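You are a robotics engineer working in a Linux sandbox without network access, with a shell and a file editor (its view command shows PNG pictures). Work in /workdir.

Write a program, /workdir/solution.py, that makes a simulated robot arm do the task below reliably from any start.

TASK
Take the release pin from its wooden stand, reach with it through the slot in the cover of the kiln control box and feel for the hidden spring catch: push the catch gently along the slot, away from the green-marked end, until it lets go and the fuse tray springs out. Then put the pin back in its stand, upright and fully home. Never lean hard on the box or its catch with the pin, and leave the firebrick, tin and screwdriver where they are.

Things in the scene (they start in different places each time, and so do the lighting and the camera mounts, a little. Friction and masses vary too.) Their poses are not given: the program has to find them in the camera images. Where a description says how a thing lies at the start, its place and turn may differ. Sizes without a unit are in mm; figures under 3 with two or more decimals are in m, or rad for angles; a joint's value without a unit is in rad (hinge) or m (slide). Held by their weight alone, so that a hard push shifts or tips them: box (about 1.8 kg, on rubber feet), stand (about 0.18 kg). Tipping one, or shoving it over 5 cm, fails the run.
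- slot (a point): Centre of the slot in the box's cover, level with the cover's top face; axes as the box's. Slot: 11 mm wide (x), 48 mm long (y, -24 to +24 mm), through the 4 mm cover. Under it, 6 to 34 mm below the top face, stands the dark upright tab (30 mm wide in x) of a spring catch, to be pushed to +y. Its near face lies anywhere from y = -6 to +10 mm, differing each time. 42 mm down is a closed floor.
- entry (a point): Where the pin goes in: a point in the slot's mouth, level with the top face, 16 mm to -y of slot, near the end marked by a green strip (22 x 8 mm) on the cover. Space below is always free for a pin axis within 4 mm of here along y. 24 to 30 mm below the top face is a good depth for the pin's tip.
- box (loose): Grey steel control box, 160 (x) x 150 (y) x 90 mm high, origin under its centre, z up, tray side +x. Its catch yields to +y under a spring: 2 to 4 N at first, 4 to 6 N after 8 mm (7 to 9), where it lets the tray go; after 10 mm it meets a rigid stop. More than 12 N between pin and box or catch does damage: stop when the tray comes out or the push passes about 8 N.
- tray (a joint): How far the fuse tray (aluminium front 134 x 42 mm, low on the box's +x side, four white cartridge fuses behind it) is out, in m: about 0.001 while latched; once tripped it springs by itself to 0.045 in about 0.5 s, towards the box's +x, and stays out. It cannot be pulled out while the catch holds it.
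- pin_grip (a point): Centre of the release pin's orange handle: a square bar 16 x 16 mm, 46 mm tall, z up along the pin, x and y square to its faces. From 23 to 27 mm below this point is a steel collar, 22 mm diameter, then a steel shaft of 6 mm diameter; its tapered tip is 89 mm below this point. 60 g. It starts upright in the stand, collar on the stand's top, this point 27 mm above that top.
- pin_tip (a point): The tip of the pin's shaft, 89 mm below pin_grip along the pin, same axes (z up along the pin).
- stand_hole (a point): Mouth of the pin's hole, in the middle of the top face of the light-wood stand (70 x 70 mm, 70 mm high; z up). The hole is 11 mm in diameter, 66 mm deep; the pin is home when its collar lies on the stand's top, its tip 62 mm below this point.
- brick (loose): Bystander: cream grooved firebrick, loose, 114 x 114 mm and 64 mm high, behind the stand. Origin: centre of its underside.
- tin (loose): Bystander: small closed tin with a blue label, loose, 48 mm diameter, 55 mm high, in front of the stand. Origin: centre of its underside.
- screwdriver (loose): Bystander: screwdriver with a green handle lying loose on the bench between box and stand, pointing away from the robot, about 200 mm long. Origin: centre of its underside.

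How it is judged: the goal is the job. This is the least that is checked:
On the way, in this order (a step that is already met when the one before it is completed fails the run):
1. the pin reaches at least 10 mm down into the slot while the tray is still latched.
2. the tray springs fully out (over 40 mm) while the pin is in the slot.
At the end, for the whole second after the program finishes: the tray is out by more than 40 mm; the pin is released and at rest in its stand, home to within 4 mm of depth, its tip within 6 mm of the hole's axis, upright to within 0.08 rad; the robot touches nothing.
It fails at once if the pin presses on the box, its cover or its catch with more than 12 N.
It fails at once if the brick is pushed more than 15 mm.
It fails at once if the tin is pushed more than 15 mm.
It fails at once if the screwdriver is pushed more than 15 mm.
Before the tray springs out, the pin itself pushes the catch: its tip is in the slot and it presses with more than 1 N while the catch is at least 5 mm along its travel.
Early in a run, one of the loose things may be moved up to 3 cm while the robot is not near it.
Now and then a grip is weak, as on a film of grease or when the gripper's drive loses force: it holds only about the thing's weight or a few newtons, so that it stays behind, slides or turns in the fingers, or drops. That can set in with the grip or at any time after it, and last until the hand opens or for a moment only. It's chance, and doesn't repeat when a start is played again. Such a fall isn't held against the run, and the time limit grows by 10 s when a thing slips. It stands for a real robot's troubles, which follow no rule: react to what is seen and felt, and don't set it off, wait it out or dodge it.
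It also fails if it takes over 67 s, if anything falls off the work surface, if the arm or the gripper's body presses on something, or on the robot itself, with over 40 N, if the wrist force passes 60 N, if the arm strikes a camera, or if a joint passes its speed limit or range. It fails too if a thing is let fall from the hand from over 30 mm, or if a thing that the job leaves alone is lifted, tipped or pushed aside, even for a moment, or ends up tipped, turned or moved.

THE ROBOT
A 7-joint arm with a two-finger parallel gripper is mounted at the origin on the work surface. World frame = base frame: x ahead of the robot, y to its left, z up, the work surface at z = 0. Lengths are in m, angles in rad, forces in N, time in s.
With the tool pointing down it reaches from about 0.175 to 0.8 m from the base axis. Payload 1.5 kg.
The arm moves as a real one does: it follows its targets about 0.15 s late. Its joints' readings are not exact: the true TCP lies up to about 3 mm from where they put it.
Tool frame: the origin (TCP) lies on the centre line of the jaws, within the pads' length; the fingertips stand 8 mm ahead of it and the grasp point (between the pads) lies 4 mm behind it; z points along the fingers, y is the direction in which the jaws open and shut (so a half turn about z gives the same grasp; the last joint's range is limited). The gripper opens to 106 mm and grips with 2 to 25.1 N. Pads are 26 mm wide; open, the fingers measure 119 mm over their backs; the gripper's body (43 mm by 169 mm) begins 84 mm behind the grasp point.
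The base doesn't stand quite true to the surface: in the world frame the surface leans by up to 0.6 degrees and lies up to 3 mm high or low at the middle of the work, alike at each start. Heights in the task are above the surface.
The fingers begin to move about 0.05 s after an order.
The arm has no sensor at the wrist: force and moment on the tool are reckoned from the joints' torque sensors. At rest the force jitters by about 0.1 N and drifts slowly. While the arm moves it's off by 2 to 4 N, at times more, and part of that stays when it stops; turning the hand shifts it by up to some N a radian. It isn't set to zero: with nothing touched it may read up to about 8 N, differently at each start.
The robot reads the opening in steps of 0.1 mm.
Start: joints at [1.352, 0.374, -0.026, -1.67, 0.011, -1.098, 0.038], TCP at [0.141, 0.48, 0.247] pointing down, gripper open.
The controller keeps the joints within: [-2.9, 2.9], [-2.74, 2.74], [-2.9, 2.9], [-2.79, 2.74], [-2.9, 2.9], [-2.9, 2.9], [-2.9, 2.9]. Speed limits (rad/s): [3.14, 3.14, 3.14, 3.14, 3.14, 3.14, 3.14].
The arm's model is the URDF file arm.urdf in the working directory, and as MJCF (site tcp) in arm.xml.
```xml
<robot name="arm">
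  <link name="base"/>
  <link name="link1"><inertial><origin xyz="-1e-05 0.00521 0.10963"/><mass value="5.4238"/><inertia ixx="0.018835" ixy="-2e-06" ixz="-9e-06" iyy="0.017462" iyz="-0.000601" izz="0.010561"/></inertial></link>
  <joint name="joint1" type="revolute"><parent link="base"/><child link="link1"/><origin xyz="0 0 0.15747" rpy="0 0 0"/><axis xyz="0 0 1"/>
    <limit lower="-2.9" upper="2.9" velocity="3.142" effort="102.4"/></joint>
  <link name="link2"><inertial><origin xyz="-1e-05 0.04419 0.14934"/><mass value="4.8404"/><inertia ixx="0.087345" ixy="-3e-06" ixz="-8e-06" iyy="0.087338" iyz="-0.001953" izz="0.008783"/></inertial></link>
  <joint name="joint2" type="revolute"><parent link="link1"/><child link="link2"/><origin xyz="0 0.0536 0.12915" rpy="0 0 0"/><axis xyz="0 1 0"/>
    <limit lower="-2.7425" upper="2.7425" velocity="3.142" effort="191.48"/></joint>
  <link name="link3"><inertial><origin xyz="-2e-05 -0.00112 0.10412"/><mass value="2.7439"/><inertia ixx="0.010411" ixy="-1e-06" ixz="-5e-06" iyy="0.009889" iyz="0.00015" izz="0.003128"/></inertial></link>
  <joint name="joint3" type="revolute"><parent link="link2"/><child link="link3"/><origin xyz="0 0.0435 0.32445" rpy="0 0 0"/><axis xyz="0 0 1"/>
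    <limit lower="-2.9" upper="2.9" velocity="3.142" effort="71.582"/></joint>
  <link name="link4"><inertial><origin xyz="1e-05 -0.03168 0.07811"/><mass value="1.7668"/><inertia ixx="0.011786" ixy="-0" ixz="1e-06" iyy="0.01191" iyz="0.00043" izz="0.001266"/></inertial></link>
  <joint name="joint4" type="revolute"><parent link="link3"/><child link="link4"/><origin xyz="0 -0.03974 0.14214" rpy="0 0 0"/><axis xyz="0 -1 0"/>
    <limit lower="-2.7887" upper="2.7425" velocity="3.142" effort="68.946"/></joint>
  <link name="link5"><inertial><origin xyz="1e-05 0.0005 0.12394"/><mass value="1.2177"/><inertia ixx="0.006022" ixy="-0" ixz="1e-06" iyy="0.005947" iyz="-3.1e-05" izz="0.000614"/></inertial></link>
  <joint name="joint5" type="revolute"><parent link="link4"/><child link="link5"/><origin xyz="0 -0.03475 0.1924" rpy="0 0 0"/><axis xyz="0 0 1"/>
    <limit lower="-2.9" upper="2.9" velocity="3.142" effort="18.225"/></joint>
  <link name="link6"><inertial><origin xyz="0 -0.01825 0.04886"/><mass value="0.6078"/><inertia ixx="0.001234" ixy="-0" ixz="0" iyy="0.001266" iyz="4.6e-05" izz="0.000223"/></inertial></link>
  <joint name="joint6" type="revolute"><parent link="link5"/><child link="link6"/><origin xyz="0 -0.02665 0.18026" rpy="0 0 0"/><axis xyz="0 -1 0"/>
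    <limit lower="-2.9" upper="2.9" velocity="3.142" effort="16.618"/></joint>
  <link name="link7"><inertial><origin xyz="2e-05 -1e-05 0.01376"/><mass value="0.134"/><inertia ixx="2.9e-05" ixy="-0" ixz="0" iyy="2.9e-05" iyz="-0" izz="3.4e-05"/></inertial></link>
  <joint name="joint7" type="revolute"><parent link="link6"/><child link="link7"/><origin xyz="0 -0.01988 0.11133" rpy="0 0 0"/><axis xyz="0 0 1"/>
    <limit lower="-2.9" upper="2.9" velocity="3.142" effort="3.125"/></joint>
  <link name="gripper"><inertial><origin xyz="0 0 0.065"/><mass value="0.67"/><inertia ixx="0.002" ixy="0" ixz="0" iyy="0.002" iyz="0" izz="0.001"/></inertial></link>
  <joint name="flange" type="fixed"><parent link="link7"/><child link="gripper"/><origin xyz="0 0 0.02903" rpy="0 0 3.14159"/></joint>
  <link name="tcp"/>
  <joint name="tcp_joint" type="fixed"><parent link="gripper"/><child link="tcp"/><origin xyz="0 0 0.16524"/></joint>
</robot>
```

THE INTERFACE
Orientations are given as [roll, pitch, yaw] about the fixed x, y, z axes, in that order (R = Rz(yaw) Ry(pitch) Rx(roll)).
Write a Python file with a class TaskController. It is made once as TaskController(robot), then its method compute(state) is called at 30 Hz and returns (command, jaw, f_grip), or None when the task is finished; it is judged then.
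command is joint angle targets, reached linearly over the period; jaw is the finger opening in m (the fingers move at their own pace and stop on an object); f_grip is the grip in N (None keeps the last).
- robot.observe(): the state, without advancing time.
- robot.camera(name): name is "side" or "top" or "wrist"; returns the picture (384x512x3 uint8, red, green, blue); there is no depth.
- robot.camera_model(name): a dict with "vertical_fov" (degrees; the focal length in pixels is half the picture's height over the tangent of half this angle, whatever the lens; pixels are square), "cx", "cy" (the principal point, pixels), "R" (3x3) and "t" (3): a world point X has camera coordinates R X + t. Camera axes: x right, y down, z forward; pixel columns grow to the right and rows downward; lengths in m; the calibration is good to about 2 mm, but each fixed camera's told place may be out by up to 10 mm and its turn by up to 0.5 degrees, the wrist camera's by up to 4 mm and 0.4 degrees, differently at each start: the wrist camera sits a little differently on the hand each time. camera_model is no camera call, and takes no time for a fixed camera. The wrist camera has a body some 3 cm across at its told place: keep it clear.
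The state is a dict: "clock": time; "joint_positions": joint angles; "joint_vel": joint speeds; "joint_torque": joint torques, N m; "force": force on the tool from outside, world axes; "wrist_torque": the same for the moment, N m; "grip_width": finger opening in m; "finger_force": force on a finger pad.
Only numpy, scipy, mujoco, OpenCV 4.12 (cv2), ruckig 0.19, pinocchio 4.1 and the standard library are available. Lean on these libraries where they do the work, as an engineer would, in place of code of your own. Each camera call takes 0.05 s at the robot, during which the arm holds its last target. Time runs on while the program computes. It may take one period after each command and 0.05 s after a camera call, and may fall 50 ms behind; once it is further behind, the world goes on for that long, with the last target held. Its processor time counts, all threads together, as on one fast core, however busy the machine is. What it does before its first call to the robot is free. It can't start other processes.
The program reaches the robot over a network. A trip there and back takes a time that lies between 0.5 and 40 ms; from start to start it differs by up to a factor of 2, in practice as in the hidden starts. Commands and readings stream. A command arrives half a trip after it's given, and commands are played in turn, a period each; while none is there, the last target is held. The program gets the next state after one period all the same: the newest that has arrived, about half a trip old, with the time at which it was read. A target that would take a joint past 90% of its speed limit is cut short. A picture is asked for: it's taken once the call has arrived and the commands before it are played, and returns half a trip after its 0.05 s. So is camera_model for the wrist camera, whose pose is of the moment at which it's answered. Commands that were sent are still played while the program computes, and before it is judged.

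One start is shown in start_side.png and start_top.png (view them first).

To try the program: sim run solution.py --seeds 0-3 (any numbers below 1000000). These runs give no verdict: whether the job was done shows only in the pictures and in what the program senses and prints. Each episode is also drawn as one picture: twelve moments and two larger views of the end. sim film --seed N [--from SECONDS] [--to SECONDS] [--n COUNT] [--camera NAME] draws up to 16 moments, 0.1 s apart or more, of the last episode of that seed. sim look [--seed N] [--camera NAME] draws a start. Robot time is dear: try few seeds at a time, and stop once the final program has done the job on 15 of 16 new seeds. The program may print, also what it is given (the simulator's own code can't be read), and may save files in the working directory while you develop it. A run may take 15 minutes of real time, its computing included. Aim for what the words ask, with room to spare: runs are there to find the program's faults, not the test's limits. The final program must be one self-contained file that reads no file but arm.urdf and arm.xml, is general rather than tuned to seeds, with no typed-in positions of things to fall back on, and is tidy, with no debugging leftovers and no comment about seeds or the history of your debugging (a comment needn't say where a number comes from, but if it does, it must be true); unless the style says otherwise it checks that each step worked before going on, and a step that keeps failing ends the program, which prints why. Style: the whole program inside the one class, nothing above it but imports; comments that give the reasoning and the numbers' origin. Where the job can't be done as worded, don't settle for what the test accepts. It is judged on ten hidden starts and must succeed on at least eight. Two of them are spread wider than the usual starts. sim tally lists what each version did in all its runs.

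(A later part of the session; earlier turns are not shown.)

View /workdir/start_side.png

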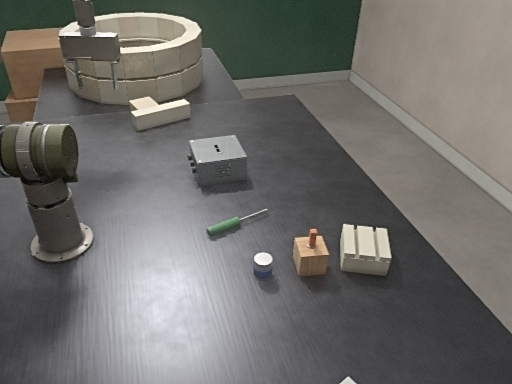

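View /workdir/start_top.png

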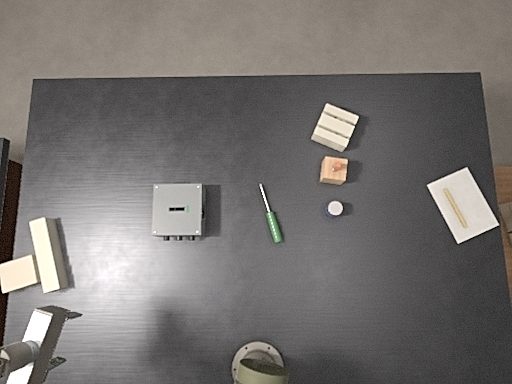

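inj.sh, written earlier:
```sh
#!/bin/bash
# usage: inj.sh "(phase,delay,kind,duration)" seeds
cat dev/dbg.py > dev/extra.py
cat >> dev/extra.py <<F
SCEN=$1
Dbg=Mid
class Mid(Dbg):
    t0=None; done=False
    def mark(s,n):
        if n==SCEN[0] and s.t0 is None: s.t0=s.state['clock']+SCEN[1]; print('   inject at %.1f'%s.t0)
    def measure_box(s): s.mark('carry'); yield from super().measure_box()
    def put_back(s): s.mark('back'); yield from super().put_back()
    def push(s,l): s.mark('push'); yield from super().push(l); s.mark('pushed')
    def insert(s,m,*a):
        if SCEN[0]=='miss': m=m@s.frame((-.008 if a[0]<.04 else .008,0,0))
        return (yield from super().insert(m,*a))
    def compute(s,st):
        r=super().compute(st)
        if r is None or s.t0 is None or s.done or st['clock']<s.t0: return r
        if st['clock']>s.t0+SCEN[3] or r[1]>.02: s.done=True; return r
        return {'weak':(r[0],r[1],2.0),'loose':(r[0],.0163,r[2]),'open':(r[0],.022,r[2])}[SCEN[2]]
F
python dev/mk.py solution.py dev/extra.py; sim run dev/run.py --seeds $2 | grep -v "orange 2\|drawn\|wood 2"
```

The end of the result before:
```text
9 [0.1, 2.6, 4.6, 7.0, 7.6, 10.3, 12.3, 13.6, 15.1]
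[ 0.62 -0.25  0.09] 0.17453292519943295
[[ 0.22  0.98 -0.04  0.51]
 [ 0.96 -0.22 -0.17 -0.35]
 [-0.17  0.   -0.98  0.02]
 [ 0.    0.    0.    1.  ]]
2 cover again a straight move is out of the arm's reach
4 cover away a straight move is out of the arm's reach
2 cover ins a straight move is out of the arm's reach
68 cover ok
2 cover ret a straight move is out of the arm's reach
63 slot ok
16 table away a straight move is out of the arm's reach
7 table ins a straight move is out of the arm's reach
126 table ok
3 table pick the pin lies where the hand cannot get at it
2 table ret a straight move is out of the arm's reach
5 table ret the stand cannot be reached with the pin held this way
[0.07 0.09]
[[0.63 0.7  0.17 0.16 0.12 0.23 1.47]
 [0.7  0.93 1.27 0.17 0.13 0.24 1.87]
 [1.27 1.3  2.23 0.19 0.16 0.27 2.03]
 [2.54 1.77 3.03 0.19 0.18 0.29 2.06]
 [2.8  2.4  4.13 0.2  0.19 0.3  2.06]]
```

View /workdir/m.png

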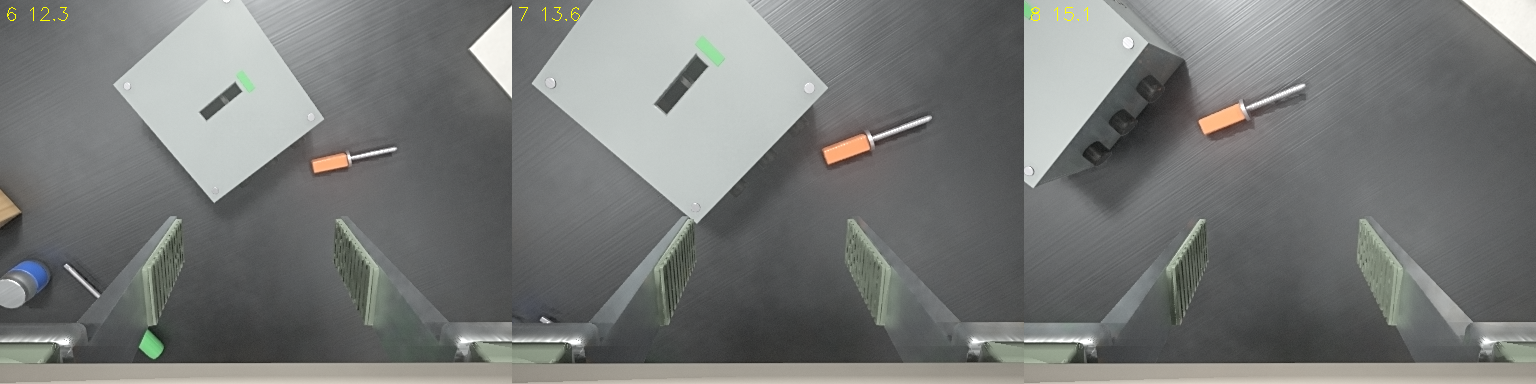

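```bash
cd /workdir; cat > dev/e5.py <<'E'
import sys; sys.path.insert(0,'dev'); from ed import *
load()
meth('posture','''
    def posture(self, *poses):
        """Joints for the first pose from which straight moves lead through the others, or None.

        The way keeps some margin, since the poses will be corrected by a few millimetres.
        """
        bearing = self.bearing(poses[0])
        twist = (bearing - self.yaw(poses[0]) + np.pi) % (2 * np.pi) - np.pi
        for swivel in (0, 0.6, -0.6):  # swivelling the elbow brings the last joint off its limit
            first = self.ik(poses[0], np.add(self.REST, (bearing, 0, swivel, 0, 0, 0, twist)))
            if first is None:
                continue
            q = first
            for goal in poses[1:]:
                path = self.line(q, goal)
                if path is None or np.any(abs(path) + 0.05 > self.JOINT_RANGE) or path[:, 3].max() > -0.45:
                    break
                q = path[-1]
            else:
                return first
        return None
''')
rep("q = self.posture(above, short, grasp)","q = self.posture(above, short, grasp, self.raised(grasp, self.SAFE + 0.005 - grasp[2, 3]))")
rep("q = self.posture(above @ offset, above, home) if self.is_clear(home) else None","""q = self.posture(above @ offset, above, home, away, self.raised(away, 0.08))""")
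rep('''            # Stand off so that the fingers''','''            away = home @ self.frame((0, 0, -0.06))
            if not self.is_clear(home):
                continue
            # Stand off so that the fingers''')
rep("range(0, 8, 2 if self.held_straight() else 1)","range(0, 12, 3 if self.held_straight() else 1)")
rep("k * np.pi / 4)","k * np.pi / 6)")
rep('''            pixels = self.spot_handle(view)
            if pixels is None:
                continue
            origin''','''            self.update_box(view)  # the hand may have to work close beside it
            pixels = self.spot_handle(view)
            if pixels is None:
                continue
            origin''')
rep('''            rough = self.spot_box(far, self.box[:2, 3], (0.11, 0.11), 0.002)
            if rough is None:
                continue
            self.box, share = self.fit_on_bench([far], self.box_shape, rough)
            if share < 0.4 or np.linalg.norm(self.box[:2, 3] - rough[:2, 3]) > 0.005:
                continue
''','''            if not self.update_box(far):
                continue
''')
rep('''    def measure_box(self):''','''    def update_box(self, view):
        """Takes the box's pose from a wrist picture, if slot and outline agree; True if they do."""
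        rough = self.spot_box(view, self.box[:2, 3], (0.11, 0.11), 0.002)
        if rough is None:
            return False
        box, share = self.fit_on_bench([view], self.box_shape, rough)
        if share < 0.4 or np.linalg.norm(box[:2, 3] - rough[:2, 3]) > 0.006:
            return False
        self.box = box
        return True

    def measure_box(self):''')
save()
E
python dev/e5.py; python dev/feas.py; sed -i 's/^VERB=True/VERB=True/' dev/dbg.py; dev/inj.sh "('carry',0.9,'open',.5)" 14;  dev/inj.sh "('carry',1.9,'open',.5)" 18; dev/inj.sh "('carry',0.35,'open',.5)" 19; dev/inj.sh "('push',0.3,'open',.5)" 20
```

```text
[ 0.62 -0.25  0.09] 0.17453292519943295
[[ 0.22  0.98 -0.04  0.51]
 [ 0.96 -0.22 -0.17 -0.35]
 [-0.17  0.   -0.98  0.02]
 [ 0.    0.    0.    1.  ]]
77 cover ok
1 cover pick the pin lies where the hand cannot get at it
63 slot ok
148 table ok
6 table pick the pin lies where the hand cannot get at it
5 table ret the stand cannot be reached with the pin held this way
[0.11 0.14]
[[0.63 0.7  0.17 0.13 0.12 0.23 1.45]
 [0.7  0.91 1.28 0.17 0.13 0.24 1.82]
 [1.23 1.3  2.23 0.19 0.16 0.27 2.03]
 [2.43 1.8  3.1  0.19 0.18 0.29 2.06]
 [2.63 2.4  4.03 0.2  0.19 0.3  2.06]]
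seed 14: ran (60.32 s, 0.32 s of it while the program computed)
  peaks (forces smoothed over 0.04 s; joint_speed as a share of its limit): {'wrist_N': 8.91, 'joint_speed': 0.63}
  printed:
    id 32690
       fit 2.6 wood 1 [662.4 107.1  73.5] yaw 0.152 [-0.  0.  1.] 1.00 
       held 7.0 [ 0.2  0.  -8.7] [ 0.001 -0.    -1.   ] w 16.2 f 25.0
       inject at 9.2
     10.3 s  The pin is not where it should be: looking for it.
       fit 12.3 grey 1 [ 641.9 -263.7   95.3] yaw 0.218 [-0.001 -0.001  1.   ] 0.95 
       fit 15.1 orange 3 [ 444.7 -352.1    7.6] yaw 3.001 [0.132 0.991 0.023] 0.57 
       rows 19.6 [ 5.9 14.6]
       held 19.6 [-0.4 -0.   4.3] [ 0.967 -0.    -0.253] w 15.7 f 24.9
       rows 20.6 [-0.  -4.5]
       held 20.6 [ 0.5 -0.   4.2] [ 0.93  -0.    -0.369] w 15.7 f 24.9
     20.6 s  The pin has moved in the fingers.
       fit 22.9 wood 1 [659.8 110.1  72.8] yaw 0.158 [0.001 0.003 1.   ] 0.97 
       fit 29.4 wood 1 [661.2 108.3  72.2] yaw 0.155 [-0.002  0.     1.   ] 0.46 
       rows 35.0 [4.9 4.1]
       held 35.0 [-1.9 -0.  -9.4] [ 0.003 -0.    -1.   ] w 15.9 f 5.9
     35.0 s  The grip does not hold: taking the pin again.
       rows 36.2 [3.4 4.4]
       held 36.2 [-1.3 -0.  -9.9] [-0. -0. -1.] w 15.8 f 25.0
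       fit 39.2 grey 1 [ 641.9 -263.7   94.9] yaw 0.217 [-0.003 -0.002  1.   ] 0.96 
       fit 40.4 grey 2 [ 641.9 -263.9   94.8] yaw 0.216 [-0.005 -0.001  1.   ] 0.85 
     50.1 s  The tray is out.
       fit 52.9 wood 1 [657.8 109.8  73.6] yaw 0.148 [-0.  0.  1.] 1.00 
       fit 58.9 wood 1 [658.2 109.4  73.1] yaw 0.149 [-0.001  0.     1.   ] 0.99 
     58.9 s  Done: the tray is out and the pin is home.
1 run
seed 18: ran (63.65 s, 0.34 s of it while the program computed)
  peaks (forces smoothed over 0.04 s; joint_speed as a share of its limit): {'wrist_N': 5.87, 'joint_speed': 0.63}
  printed:
    id 32551
       fit 2.4 wood 1 [561.8 177.9  73.8] yaw 0.051 [-0. -0.  1.] 1.00 
       held 6.8 [ 0.1  0.  -8.6] [ 0.001 -0.    -1.   ] w 15.8 f 25.0
       inject at 9.9
       fit 9.8 grey 1 [575.6 -64.4  95.1] yaw -0.254 [-0.004  0.001  1.   ] 0.92 
     10.6 s  The pin is not where it should be: looking for it.
       fit 12.9 grey 1 [575.6 -63.9  95. ] yaw -0.252 [-0.002 -0.     1.   ] 0.96 
       fit 15.7 orange 3 [612.1 -88.4 102.9] yaw -2.687 [-0.927 -0.366  0.08 ] 0.81 
       rows 19.2 [1. 2.]
       held 19.2 [ 4.  -0.   5.1] [ 0.85  -0.    -0.527] w 15.7 f 25.0
       rows 21.9 [ 0.2 -1.3]
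       fit 21.9 wood 1 [558.  180.7  73.9] yaw 0.054 [-0.003 -0.001  1.   ] 0.99 
       rows 23.2 [-0.2 -2. ]
     24.8 s  The tip has missed the opening.
       rows 25.1 [ 0.  -2.1]
     26.5 s  The tip has missed the opening.
       rows 26.8 [ 0. -2.]
       rows 30.1 [-0.  -2.2]
       fit 31.5 wood 1 [559.1 179.   71.7] yaw 0.054 [-0.002  0.001  1.   ] 0.66 
       rows 37.5 [2.3 3.1]
       held 37.5 [-1.1 -0.  -9.4] [ 0. -0. -1.] w 15.9 f 16.2
     37.5 s  The grip does not hold: taking the pin again.
       rows 38.6 [2.  2.9]
       held 38.6 [-0.8 -0.  -9.6] [-0. -0. -1.] w 15.9 f 14.1
     38.6 s  The grip does not hold: taking the pin again.
       rows 39.8 [1.8 2.6]
       held 39.8 [-0.7 -0.  -9.5] [-0. -0. -1.] w 15.8 f 25.0
       fit 42.7 grey 1 [575.5 -64.4  94.8] yaw -0.253 [-0.004  0.     1.   ] 0.93 
       fit 43.8 grey 2 [575.5 -64.4  94.9] yaw -0.253 [-0.006  0.001  1.   ] 0.90 
     53.8 s  The tray is out.
       fit 56.3 wood 1 [555.4 180.6  73.7] yaw 0.052 [-0. -0.  1.] 1.00 
       fit 62.3 wood 1 [555.9 180.5  73.1] yaw 0.051 [-0.002  0.001  1.   ] 1.00 
     62.3 s  Done: the tray is out and the pin is home.
1 run
seed 19: ran (20.81 s, 0.1 s of it while the program computed)
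  peaks (forces smoothed over 0.04 s; joint_speed as a share of its limit): {'wrist_N': 1.76, 'joint_speed': 0.63}
  printed:
    id 66310
       fit 2.4 wood 1 [585.  227.5  71.6] yaw 0.023 [0. 0. 1.] 1.00 
       held 6.9 [ 0.1  0.  -8.7] [ 0. -0. -1.] w 15.8 f 25.0
       inject at 8.5
     10.1 s  The pin is not where it should be: looking for it.
       fit 12.1 grey 1 [470.6 -85.8  90.9] yaw -0.270 [-0.002  0.     1.   ] 1.00 
       fit 13.2 grey 1 [471.2 -85.4  91.6] yaw -0.267 [-0.001  0.     1.   ] 1.00 
       fit 19.5 grey 1 [471.1 -84.   92.5] yaw -0.272 [ 0.001 -0.002  1.   ] 0.88 
     19.5 s  Stopped: the pin cannot be found.
1 run
seed 20: ran (36.58 s, 0.17 s of it while the program computed)
  peaks (forces smoothed over 0.04 s; joint_speed as a share of its limit): {'wrist_N': 7.0, 'joint_speed': 0.63}
  printed:
    id 41124
       fit 2.3 wood 1 [449.2 164.4  71.6] yaw 0.343 [-0. -0.  1.] 1.00 
       rows 6.7 [-0.7 -1.5]
       held 6.7 [ 0.2  0.  -8.5] [ 0.001 -0.    -1.   ] w 15.8 f 25.0
       fit 9.9 grey 1 [ 568.2 -190.4   94.2] yaw 0.015 [-0.003 -0.     1.   ] 0.89 
       fit 11.1 grey 2 [ 568.3 -190.5   94.3] yaw 0.015 [-0.003  0.001  1.   ] 0.82 
       inject at 15.7
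     15.8 s  The grip gives way to the catch.
     16.4 s  The tray is still in.
       rows 16.5 [-16.7 -32. ]
       held 16.5 [ 0.3  0.  20. ] [-0.018 -0.    -1.   ] w 15.8 f 25.0
     16.5 s  The pin has moved in the fingers.
     16.5 s  Renewing the grip in the slot.
       rows 17.6 [ -7.6 -13.7]
       held 17.6 [6.1 0.  6.3] [ 0.058 -0.    -0.998] w 15.8 f 25.0
     26.6 s  The tray is out.
       fit 29.3 wood 1 [445.9 165.9  71.8] yaw 0.343 [-0. -0.  1.] 1.00 
       rows 33.4 [0.4 2.2]
       fit 35.2 wood 1 [446.6 165.6  71.3] yaw 0.344 [0.003 0.001 1.   ] 0.99 
     35.2 s  Done: the tray is out and the pin is home.
1 run
```

```bash
cd /workdir; python dev/show.py 66310 5,6,7,8,9,10; python - <<'E'
import pickle,numpy as np
for id,t0,t1 in (('32551',37.1,40),):
    log=pickle.load(open('dev/log_%s.pkl'%id,'rb'))[0]
    print([(round(l[0]['clock'],2),round(l[0]['grip_width']*1e3,1),round(l[0]['finger_force'],1),l[2]) for l in log if t0<l[0]['clock']<t1])
E
ls -t pics | head -3
```

View /workdir/m.png

```text
12 [0.1, 2.4, 4.5, 6.9, 7.5, 10.1, 12.1, 13.2, 15.1, 16.7, 17.9, 19.5]
[(37.11, 43.9, 0.0, 0.0), (37.14, 37.8, 0.0, 0.0), (37.17, 31.1, 0.0, 0.0), (37.21, 24.1, 0.0, 0.0), (37.24, 16.8, 0.0, 0.0), (37.27, 15.8, 25.0, 0.0), (37.31, 15.8, 25.0, 0.0), (37.34, 15.8, 25.0, 0.0), (37.38, 15.8, 25.0, 0.03), (37.48, 15.9, 15.1, 0.03), (37.52, 15.9, 14.9, 0.03), (37.55, 17.5, 0.0, 0.03), (37.58, 22.1, 0.0, 0.03), (37.62, 26.1, 0.0, 0.03), (37.65, 28.1, 0.0, 0.03), (37.68, 29.0, 0.0, 0.03), (37.72, 29.5, 0.0, 0.03), (37.75, 29.8, 0.0, 0.03), (37.78, 29.9, 0.0, 0.03), (37.82, 29.9, 0.0, 0.03), (37.85, 29.9, 0.0, 0.03), (37.88, 30.0, 0.0, 0.03), (37.92, 30.0, 0.0, 0.03), (37.95, 30.0, 0.0, 0.03), (37.98, 30.0, 0.0, 0.03), (38.02, 30.0, 0.0, 0.03), (38.05, 30.0, 0.0, 0.03), (38.08, 30.0, 0.0, 0.03), (38.12, 30.0, 0.0, 0.03), (38.15, 30.0, 0.0, 0.03), (38.18, 30.0, 0.0, 0.03), (38.22, 30.0, 0.0, 0.03), (38.25, 30.0, 0.0, 0.0), (38.28, 30.0, 0.0, 0.0), (38.32,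 30.0, 0.0, 0.0), (38.35, 28.4, 0.0, 0.0), (38.38, 23.9, 0.0, 0.0), (38.42, 17.8, 0.0, 0.0), (38.45, 15.8, 25.0, 0.0), (38.48, 15.8, 25.0, 0.0), (38.52, 15.8, 25.0, 0.0), (38.55, 15.8, 25.0, 0.03), (38.66, 15.9, 4.4, 0.03), (38.69, 15.9, 1.9, 0.03), (38.73, 17.6, 0.0, 0.03), (38.76, 22.1, 0.0, 0.03), (38.79, 26.1, 0.0, 0.03), (38.83, 28.1, 0.0, 0.03), (38.86, 29.0, 0.0, 0.03), (38.89, 29.5, 0.0, 0.03), (38.92, 29.8, 0.0, 0.03), (38.96, 29.9, 0.0, 0.03), (38.99, 29.9, 0.0, 0.03), (39.02, 29.9, 0.0, 0.03), (39.06, 30.0, 0.0, 0.03), (39.09, 30.0, 0.0, 0.03), (39.12, 30.0, 0.0, 0.03), (39.16, 30.0, 0.0, 0.03), (39.19, 30.0, 0.0, 0.03), (39.23, 30.0, 0.0, 0.03), (39.26, 30.0, 0.0, 0.03), (39.29, 30.0, 0.0, 0.03), (39.33, 30.0, 0.0, 0.03), (39.36, 30.0, 0.0, 0.03), (39.39, 30.0, 0.0, 0.03), (39.42, 30.0, 0.0, 0.0), (39.46, 30.0, 0.0, 0.0), (39.49, 30.0, 0.0, 0.0), (39.52, 28.4, 0.0, 0.0), (39.56, 23.9, 0.0, 0.0), (39.59, 17.8, 0.0, 0.0), (39.62, 15.8, 25.0, 0.0), (39.66, 15.8, 25.0, 0.0), (39.69, 15.8, 25.0, 0.0), (39.73, 15.8, 25.0, 0.0), (39.83, 15.8, 25.0, 0.0), (39.87, 15.8, 25.0, 0.0), (39.9, 15.8, 25.0, 0.0), (39.93, 15.8, 25.0, 0.0), (39.97, 15.8, 25.0, 0.0)]
film_26_20.png
film_25_19.png
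film_24_18.png
```

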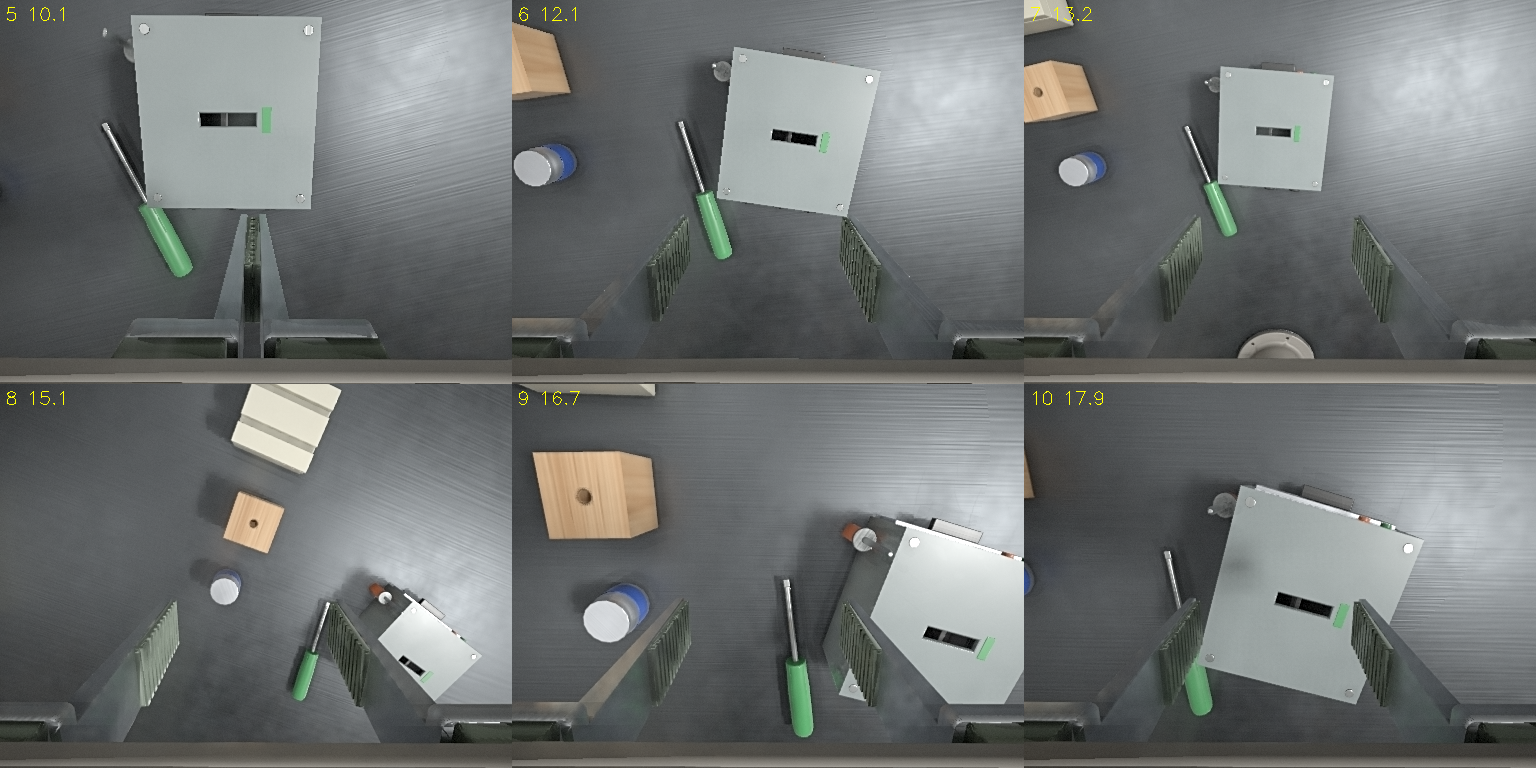

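```bash
cd /workdir; cat > dev/l.py <<'E'
import pickle,sys,numpy as np,cv2
sys.path.insert(0,'.'); from solution import TaskController as C
np.set_printoptions(precision=3,suppress=True,linewidth=200)
rows=[]
for id,ts in (('32690',(12.3,15.2)),('32551',(12.8,15.8)),('39529',(30,34.2)),('53490',(32.9,35.5))):
    log,shots,keep,cams=pickle.load(open('dev/log_%s.pkl'%id,'rb'))
    class R:
        observe=lambda:log[0][0]; camera_model=lambda n:cams['top']
    c=C(R); keep.pop('handle'); c.__dict__.update(keep)
    V=[dict(image=np.float32(s['img']),tool=c.fk(s['st']['joint_positions']),K=c.K) for s in shots if ts[0]-.1<s['st']['clock']<ts[1]]
    pin=c.locate_pin(V); print(len(V),pin[:3,3],pin[:3,2],c.stand[2,3],[c.shaft_contrast(V,p) for p in (pin,pin@c.frame(turn=(np.pi,0,0)))])
    ims=[]
    for v in V:
        u=c.project(v,pin[:3,3]).astype(int)-50; im=cv2.warpAffine(np.uint8(v['image'][...,::-1]),np.float32([[1,0,-u[0]],[0,1,-u[1]]]),(100,100)); im=cv2.resize(im,None,fx=4,fy=4,interpolation=cv2.INTER_NEAREST)
        P=(c.project(v,c.apply(pin,c.handle))-u+.5)*4; cv2.polylines(im,[cv2.convexHull(np.int32(P))],True,(0,255,0)); cv2.circle(im,tuple(np.int32((c.project(v,c.apply(pin,(0,0,-.089)))-u+.5)*4).tolist()),3,(255,0,255))
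        ims.append(im)
    rows.append(np.hstack(ims))
cv2.imwrite('m.png',np.vstack(rows))
E
python dev/l.py
```

View /workdir/m.png

```text
3 [ 0.445 -0.352  0.008] [0.132 0.991 0.023] 0.07310982773422385 [np.float32(518.15106), np.float32(8.804718)]
3 [ 0.612 -0.088  0.103] [ 0.927  0.366 -0.08 ] 0.07311379449279327 [np.float32(331.30945), np.float32(63.215652)]
3 [ 0.711 -0.173  0.019] [0.786 0.602 0.138] 0.07406201320033381 [np.float32(545.4569), np.float32(11.412643)]
3 [ 0.485 -0.329  0.12 ] [-0.664 -0.532  0.525] 0.07254910908530908 [np.float32(124.3729), np.float32(62.949722)]
```

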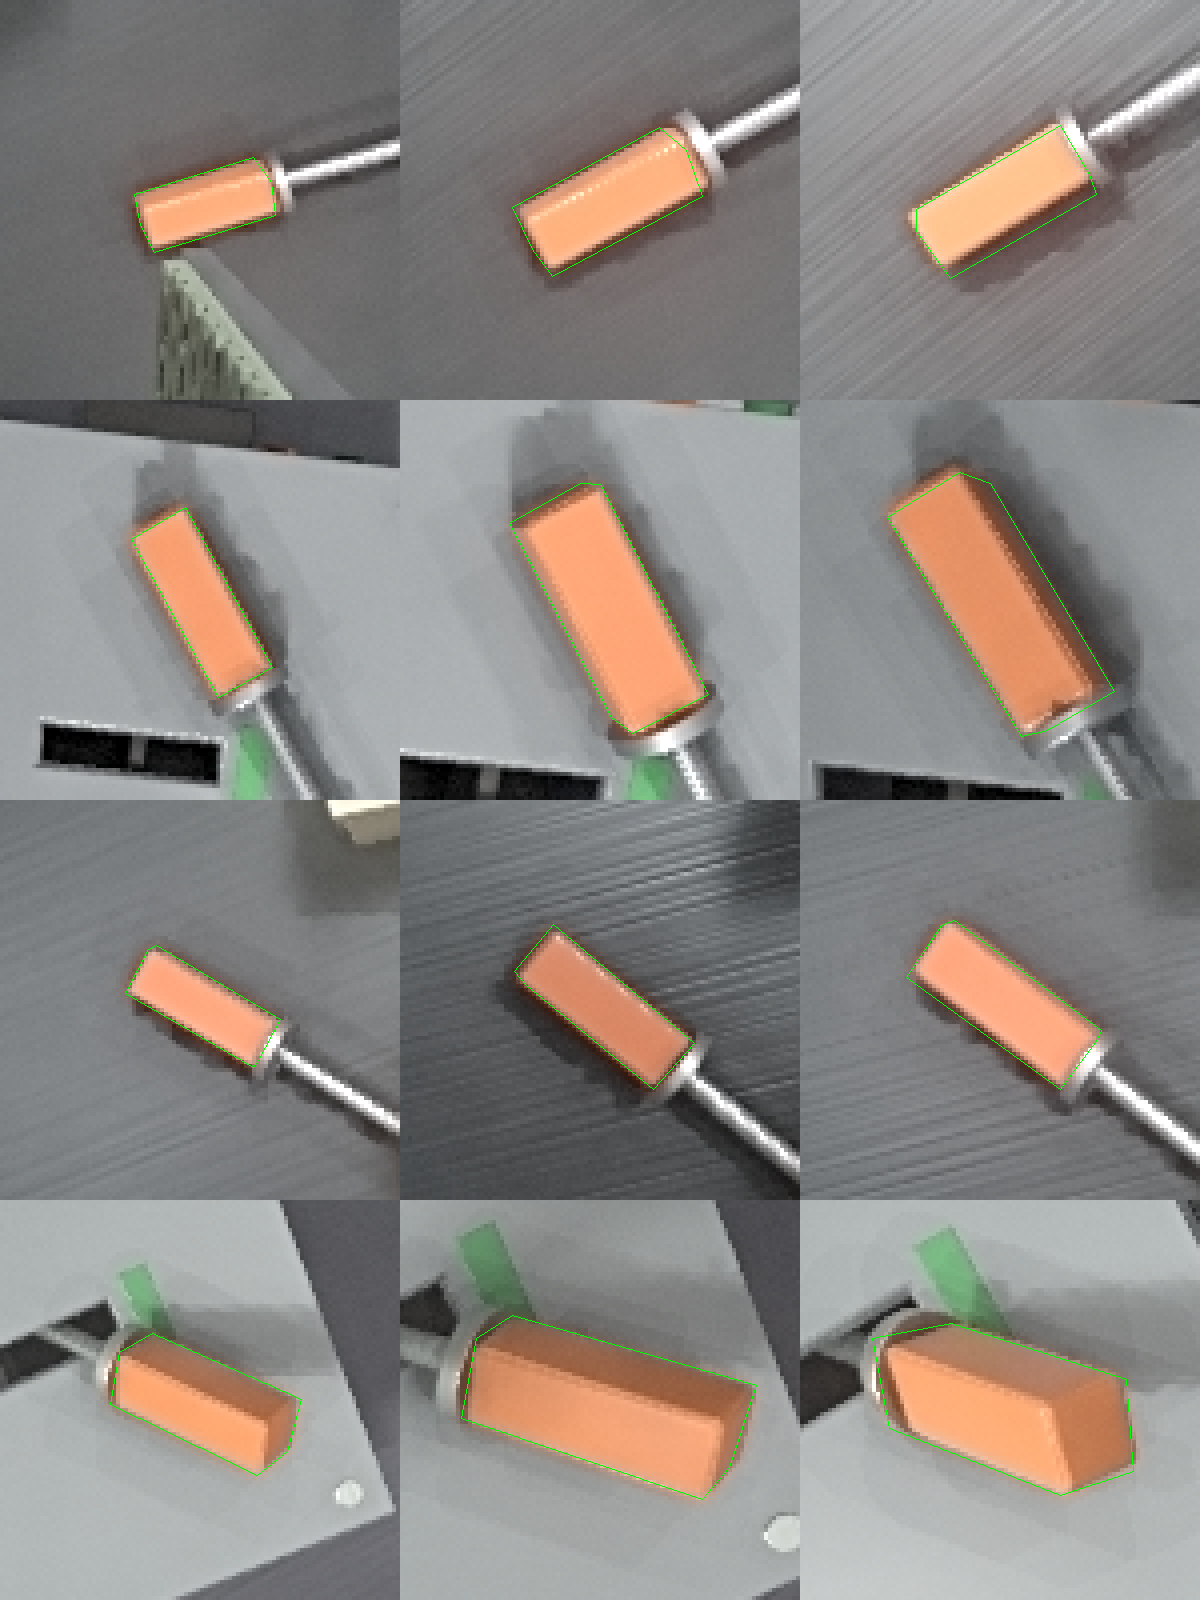

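```bash
cd /workdir; cat > dev/e6.py <<'E'
import sys; sys.path.insert(0,'dev'); from ed import *
load()
meth('seen_rows','''
    def seen_rows(self, view):
        """The picture rows of the handle's two ends, seen down the gap between the fingers."""
        if not self.has_pin():
            raise self.Lost
        column = round(self.project({"camera": self.mount, "K": self.K}, self.held[:3, 3])[0])
        strip = view["image"][:, column - 7:column + 8].mean(1)
        red, inward = strip[:, 0] - strip[:, 1], np.array([1, -1])
        ends = np.int_(np.round(self.expected_rows(self.held) + self.row_bias))
        inside, outside = (red.take(ends + k * inward, mode="clip") for k in (4, -4))
        if not np.all(inside > 1.3 * outside + 10):
            # Not where they were: take the longest orange run, bridging highlights on its edges.
            mask = cv2.morphologyEx(np.uint8(self.orange_mask(strip)), cv2.MORPH_CLOSE, np.ones((9, 1)))
            runs = np.flatnonzero(np.diff(np.r_[0, mask.ravel(), 0])).reshape(-1, 2)
            if not len(runs) or np.diff(runs).max() < 20:
                raise self.Lost
            ends = runs[np.diff(runs).argmax()] + 2 * inward  # the mask takes in the edge's blur
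        rows = []
        for end, sign in zip(ends, inward):
            near = end + np.arange(-6, 7)
            slope = sign * np.gradient(red).take(near, mode="clip")
            weight = np.maximum(slope - 0.6 * slope.max(), 0) + 1e-9
            rows.append(weight @ near / weight.sum())
        return np.array(rows)
''')
rep('''        pin, share = self.fit(views, self.pin_shape, poses[error.argmin()], (0.005,) * 3 + (0.3,) * 3, (5, 3, 2))
''','''        # Against anything but wood the handle shows best, even overexposed, in the wood channel.
        pin, share = max((self.fit(views, [(self.handle, colour)], poses[error.argmin()], (0.005,) * 3 + (0.3,) * 3, (5, 3, 2))
                          for colour in ("orange", "wood")), key=lambda fit: fit[1])
''')
meth('pick','''
    def pick(self, pin):
        """Takes the pin and lifts it to carrying height."""
        grasp, short, q = self.plan_pick(pin)
        in_stand = self.is_home(pin)
        self.jaw = 0.05 if in_stand else 0.032
        from_afar = not in_stand or np.abs(q - self.q).max() > 0.9 or self.tool()[2, 2] > -0.95
        if from_afar:
            yield from self.rise(self.SAFE)
            yield from self.swing(q)
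        yield from self.move(short)
        if from_afar and in_stand:  # it was measured in another posture, with other joint errors
            view = yield from self.look()
            self.stand, _ = self.fit_on_bench([view], self.stand_shape, self.stand)
            seen, share = self.fit_pin_at_home([view])
            if share > 0.5:
                grasp, pin = self.frame(seen[:3, 3] - pin[:3, 3]) @ grasp, seen
        yield from self.move(grasp @ self.frame((0, 0, -0.015)))
        yield from self.wait(0.2)
        yield from self.feel(grasp[:3, 2], 0.015, 0.03, 7)
        for _ in range(2 * self.TRIES):
            if (yield from self.try_in_stand(pin, grasp) if in_stand else self.try_fallen(pin)):
                break
            self.say("The grip does not hold: taking the pin again.")
            yield from self.release(0.03)
            if in_stand:
                yield from self.move(grasp)
                yield from self.settle()
        else:
            raise self.Fault("the gripper does not hold the pin")
        yield from self.rise(self.CARRY + self.TIP - self.BITE)
''')
meth('draw_from_stand','''
    def try_in_stand(self, pin, grasp):
        """Tries a grip on the first 20 mm, where a pin that stays behind is still in its hole."""
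        yield from self.grasp(pin, (0.0005, 0.0005, 0.003))
        if not self.grip_is_firm():
            return False
        yield from self.move(self.raised(grasp, 0.02))
        yield from self.wait(0.2)
        if not self.slipped(self.picture()):
            return True
        yield from self.move(self.raised(grasp, max(0, self.held[2, 3] + self.BITE)), 0.05)
        return False

    def try_fallen(self, pin):
        yield from self.grasp(pin, (0.002, 0.001, 0.03))
        yield from self.wait(0.1)
        if not self.grip_is_firm():
            return False
        yield from self.draw_from_slot(pin)
        return True
''')
rep('''        for _ in range(self.TRIES):
            # 45 mm back, the slot is seen clear of the pin even if the box has been moved.
''','''        # From 45 mm back, the slot is seen clear of the pin even if the box has been moved.
        for back in (0.045, 0.075, 0.02, 0.1):
''')
rep("self.frame((-0.045, 0, 0)), self.CARRY","self.frame((-back, 0, 0)), self.CARRY")
rep("share > 0.7 and pin_share > 0.5","share > 0.7 and pin_share > 0.4")
rep("(7.0, 8.0)","(7.5, 8.5)")
save()
E
python dev/e6.py
cat >> dev/dbg.py <<'E'
class Mid(Mid):
    def feel(s,d,dist,sp,lim):
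        z=np.mean(s.forces,axis=0); m=0; g=super().feel(d,dist,sp,lim)
        try:
            while 1:
                m=max(m,(z-s.state['force'])@d); next(g); yield
        except StopIteration as e: s.pk=getattr(s,'pk',[])+['%.1f/%.1f'%(m,lim)]; return e.value
    def push(s,lim):
        F=[];p0=s.tool()[:3,3]
        for _ in super().push(lim): F.append(-s.state['force']@s.box[:3,1]); yield
        if len(F)>40: print('   push peak %.1f travel %.1f'%(max(F)-np.mean(F[19:34]),(s.tool()[:3,3]-p0)@s.box[:3,1]*1e3))
    def say(s,t):
        super().say(t)
        if t[:4] in('Done','Stop'): print('   feel',*getattr(s,'pk',[]),' rows',np.round(np.sort(getattr(s,'dev',[0])[1:])[-3:],1))
    def fit_pin_at_home(s,v):
        p,sh=super().fit_pin_at_home(v); print('   pin home %.2f'%sh,np.round((p-s.stand)[:2,3]*1e3,1),'%.2f'%(s.yaw(p)-s.yaw(s.stand))); return p,sh
E
for s in $(seq 100 139); do sim look --seed $s --camera top >/dev/null; done
cat > dev/sv.py <<'E'
import pickle,sys,numpy as np,cv2,glob
src=open('solution.py').read().replace('        return pose\n\n    def spot_stand','        self.b1=best; return pose\n\n    def spot_stand').replace('        return pose\n\n    def spot_handle','        self.b2=best; return pose\n\n    def spot_handle')
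ns={}; exec(src,ns); C=ns['TaskController']
log,shots,keep,cams=pickle.load(open('dev/log_32690.pkl','rb'))
class R:
    observe=lambda:log[0][0]; camera_model=lambda n:cams['top']
c=C(R); cam,K=c.told_camera('top'); out=[];sc=[]
for i in range(2,72):
    im=cv2.imread(f'pics/look_{i}.png'); v=dict(image=np.float32(im[...,::-1]),camera=cam,K=K)
    b=c.spot_box(v,(.5,0),(.36,.6),.003); s=c.spot_stand(v,(.5,0),(.36,.6),.004); sc.append((c.b1,c.b2))
    for T in (b,s):
        if T is None: print(i,'none'); continue
        p=np.int32(c.project(v,c.apply(T,[(0,0,0),(.09,0,0)]))).tolist(); cv2.arrowedLine(im,p[0],p[1],(0,0,255),2)
    out.append(cv2.resize(im[60:300,96:416],(192,144),interpolation=cv2.INTER_AREA))
print(np.percentile(sc,[0,5,50],axis=0))
cv2.imwrite('m.png',np.vstack([np.hstack(out[i:i+10]) for i in range(0,70,10)]))
E
python dev/sv.py; python dev/mk.py solution.py dev/dbg.py; sim run dev/run.py --seeds 21-26 | grep -v "orange 2\|drawn\|wood 1"
```

View /workdir/m.png

```text
[[0.88684011 0.52788758]
 [0.90196221 0.7485724 ]
 [0.93432844 0.85192084]]
seed 21: ran (34.51 s, 0.12 s of it while the program computed)
  peaks (forces smoothed over 0.04 s; joint_speed as a share of its limit): {'wrist_N': 4.02, 'joint_speed': 0.63}
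  printed:
    id 65833
       fit 5.2 wood 2 [ 632.2 -234.1   74.9] yaw -0.270 [-0.     0.001  1.   ] 1.00 [ 0.1 -1.6 -0.2]
       pin home 0.95 [-0.5  0.3] 0.30
       held 7.6 [-0.2  0.  -8.8] [ 0.001 -0.    -1.   ] w 15.8 f 25.0
       fit 11.0 grey 1 [608.1 190.3  92.4] yaw -0.244 [-0.001  0.003  1.   ] 0.97 
       fit 12.3 grey 2 [608.2 190.2  92.4] yaw -0.245 [-0.001  0.003  1.   ] 0.87 
       push peak 5.6 travel 23.5
     24.3 s  The tray is out.
       pin home 0.92 [-0.2  0.7] 0.02
     33.1 s  Done: the tray is out and the pin is home.
       feel 1.5/7.0 0.8/4.5 0.8/6.5 0.2/4.5 1.6/6.5  rows [0.1 0.1 0.1]
seed 22: ran (32.62 s, 0.17 s of it while the program computed)
  peaks (forces smoothed over 0.04 s; joint_speed as a share of its limit): {'wrist_N': 3.94, 'joint_speed': 0.63}
  printed:
    id 45480
       fit 4.4 wood 2 [558.9 204.2  70.2] yaw 0.241 [-0.  0.  1.] 1.00 [ 2.2 -1.5 -0.2]
       pin home 0.82 [-0.5 -0. ] -0.02
       held 6.8 [ 0.1  0.  -8.6] [ 0.001 -0.    -1.   ] w 15.8 f 25.0
       fit 10.0 grey 1 [ 470.4 -120.    90.5] yaw 0.096 [-0.004  0.003  1.   ] 0.99 
       fit 11.0 grey 2 [ 470.4 -120.2   90.3] yaw 0.095 [-0.007  0.004  1.   ] 0.87 
       push peak 2.4 travel 22.7
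     22.6 s  The tray is out.
       pin home 0.89 [-0.5  0.5] 0.01
     31.2 s  Done: the tray is out and the pin is home.
       feel 1.3/7.0 0.5/4.5 0.5/6.5 0.5/4.5 1.6/6.5  rows [0.4 0.4 0.4]
seed 23: ran (31.22 s, 0.19 s of it while the program computed)
  peaks (forces smoothed over 0.04 s; joint_speed as a share of its limit): {'wrist_N': 4.17, 'joint_speed': 0.63}
  printed:
    id 34193
       fit 4.9 wood 2 [629.4 -83.3  76. ] yaw -0.199 [0. 0. 1.] 1.00 [ 2.6 -1.8 -0.1]
       pin home 0.77 [-0.6  0.3] -0.23
       rows 7.3 [-1.  -1.6]
       held 7.3 [ 0.3  0.  -8.5] [ 0.001 -0.    -1.   ] w 15.8 f 25.0
       fit 10.6 grey 1 [625.3 269.7  94.3] yaw -0.232 [-0.002  0.     1.   ] 0.99 
       fit 11.8 grey 2 [625.4 269.8  94.5] yaw -0.232 [-0.002  0.     1.   ] 0.87 
       push peak 4.1 travel 16.2
     21.4 s  The tray is out.
       pin home 0.86 [-0.1  0.3] -0.00
     29.8 s  Done: the tray is out and the pin is home.
       feel 1.4/7.0 0.0/4.5 1.3/6.5 1.5/4.5 0.5/6.5  rows [0.3 0.3 0.3]
seed 24: ran (33.88 s, 0.17 s of it while the program computed)
  peaks (forces smoothed over 0.04 s; joint_speed as a share of its limit): {'wrist_N': 3.77, 'joint_speed': 0.62}
  printed:
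    id 45730
       fit 4.3 wood 2 [527.7 292.2  69.4] yaw -0.287 [-0.  0.  1.] 1.00 [-1.8  1.9 -0.2]
       pin home 0.98 [-0.3  0.1] 0.27
       rows 6.7 [-0.8 -1.2]
       held 6.7 [ 0.2  0.  -8.6] [ 0. -0. -1.] w 15.8 f 25.0
       fit 9.9 grey 1 [ 500.7 -120.3   90.5] yaw 0.006 [-0.003  0.002  1.   ] 0.94 
       fit 10.9 grey 2 [ 500.8 -120.4   90.5] yaw 0.006 [-0.005  0.002  1.   ] 0.89 
       push peak 4.9 travel 26.9
     23.9 s  The tray is out.
       pin home 0.93 [-0.5  0.8] -0.01
     32.5 s  Done: the tray is out and the pin is home.
       feel 0.9/7.0 0.3/4.5 0.7/6.5 0.4/4.5 1.4/6.5  rows [0.3 0.3 0.3]
seed 25: ran (35.56 s, 0.16 s of it while the program computed)
  peaks (forces smoothed over 0.04 s; joint_speed as a share of its limit): {'wrist_N': 3.95, 'joint_speed': 0.63}
  printed:
    id 23517
       fit 5.0 wood 2 [ 477.9 -281.4   73.9] yaw 0.203 [-0.    -0.001  1.   ] 1.00 [ 2.4  1.5 -0.1]
       pin home 0.98 [-0.6 -0.2] -0.09
       rows 7.5 [-0.8 -1.9]
       held 7.5 [ 0.3  0.  -8.4] [ 0.001 -0.    -1.   ] w 15.8 f 25.0
       fit 11.0 grey 1 [575.9 224.3  91.6] yaw -0.076 [-0.003 -0.002  1.   ] 0.86 
       fit 12.2 grey 2 [576.  224.1  91.6] yaw -0.077 [-0.003 -0.001  1.   ] 0.81 
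       push peak 5.7 travel 26.3
     25.2 s  The tray is out.
       pin home 0.91 [-0.4  0.1] 0.03
     34.2 s  Done: the tray is out and the pin is home.
       feel 1.0/7.0 0.4/4.5 0.8/6.5 1.2/4.5 1.0/6.5  rows [0.2 0.2 0.3]
seed 26: ran (32.1 s, 0.16 s of it while the program computed)
  peaks (forces smoothed over 0.04 s; joint_speed as a share of its limit): {'wrist_N': 3.93, 'joint_speed': 0.62}
  printed:
    id 34582
       fit 4.9 wood 2 [ 523.1 -194.7   73.3] yaw -0.235 [-0.  0.  1.] 1.00 [ 4.2 -0.3 -0.2]
       pin home 0.98 [-0.5 -0.1] 0.27
       held 7.3 [ 0.1  0.  -8.7] [ 0. -0. -1.] w 15.8 f 25.0
       fit 10.6 grey 1 [472.6 226.1  91.1] yaw 0.124 [-0.003 -0.     1.   ] 0.80 
       fit 11.6 grey 2 [472.7 226.2  91.1] yaw 0.123 [-0.004 -0.     1.   ] 0.76 
       push peak 3.9 travel 18.2
     22.1 s  The tray is out.
       pin home 0.85 [-0.2  0.3] -0.00
     30.7 s  Done: the tray is out and the pin is home.
       feel 1.6/7.0 1.9/4.5 0.1/6.5 1.9/4.5 0.4/6.5  rows [0.5 0.5 0.8]
6 run
```

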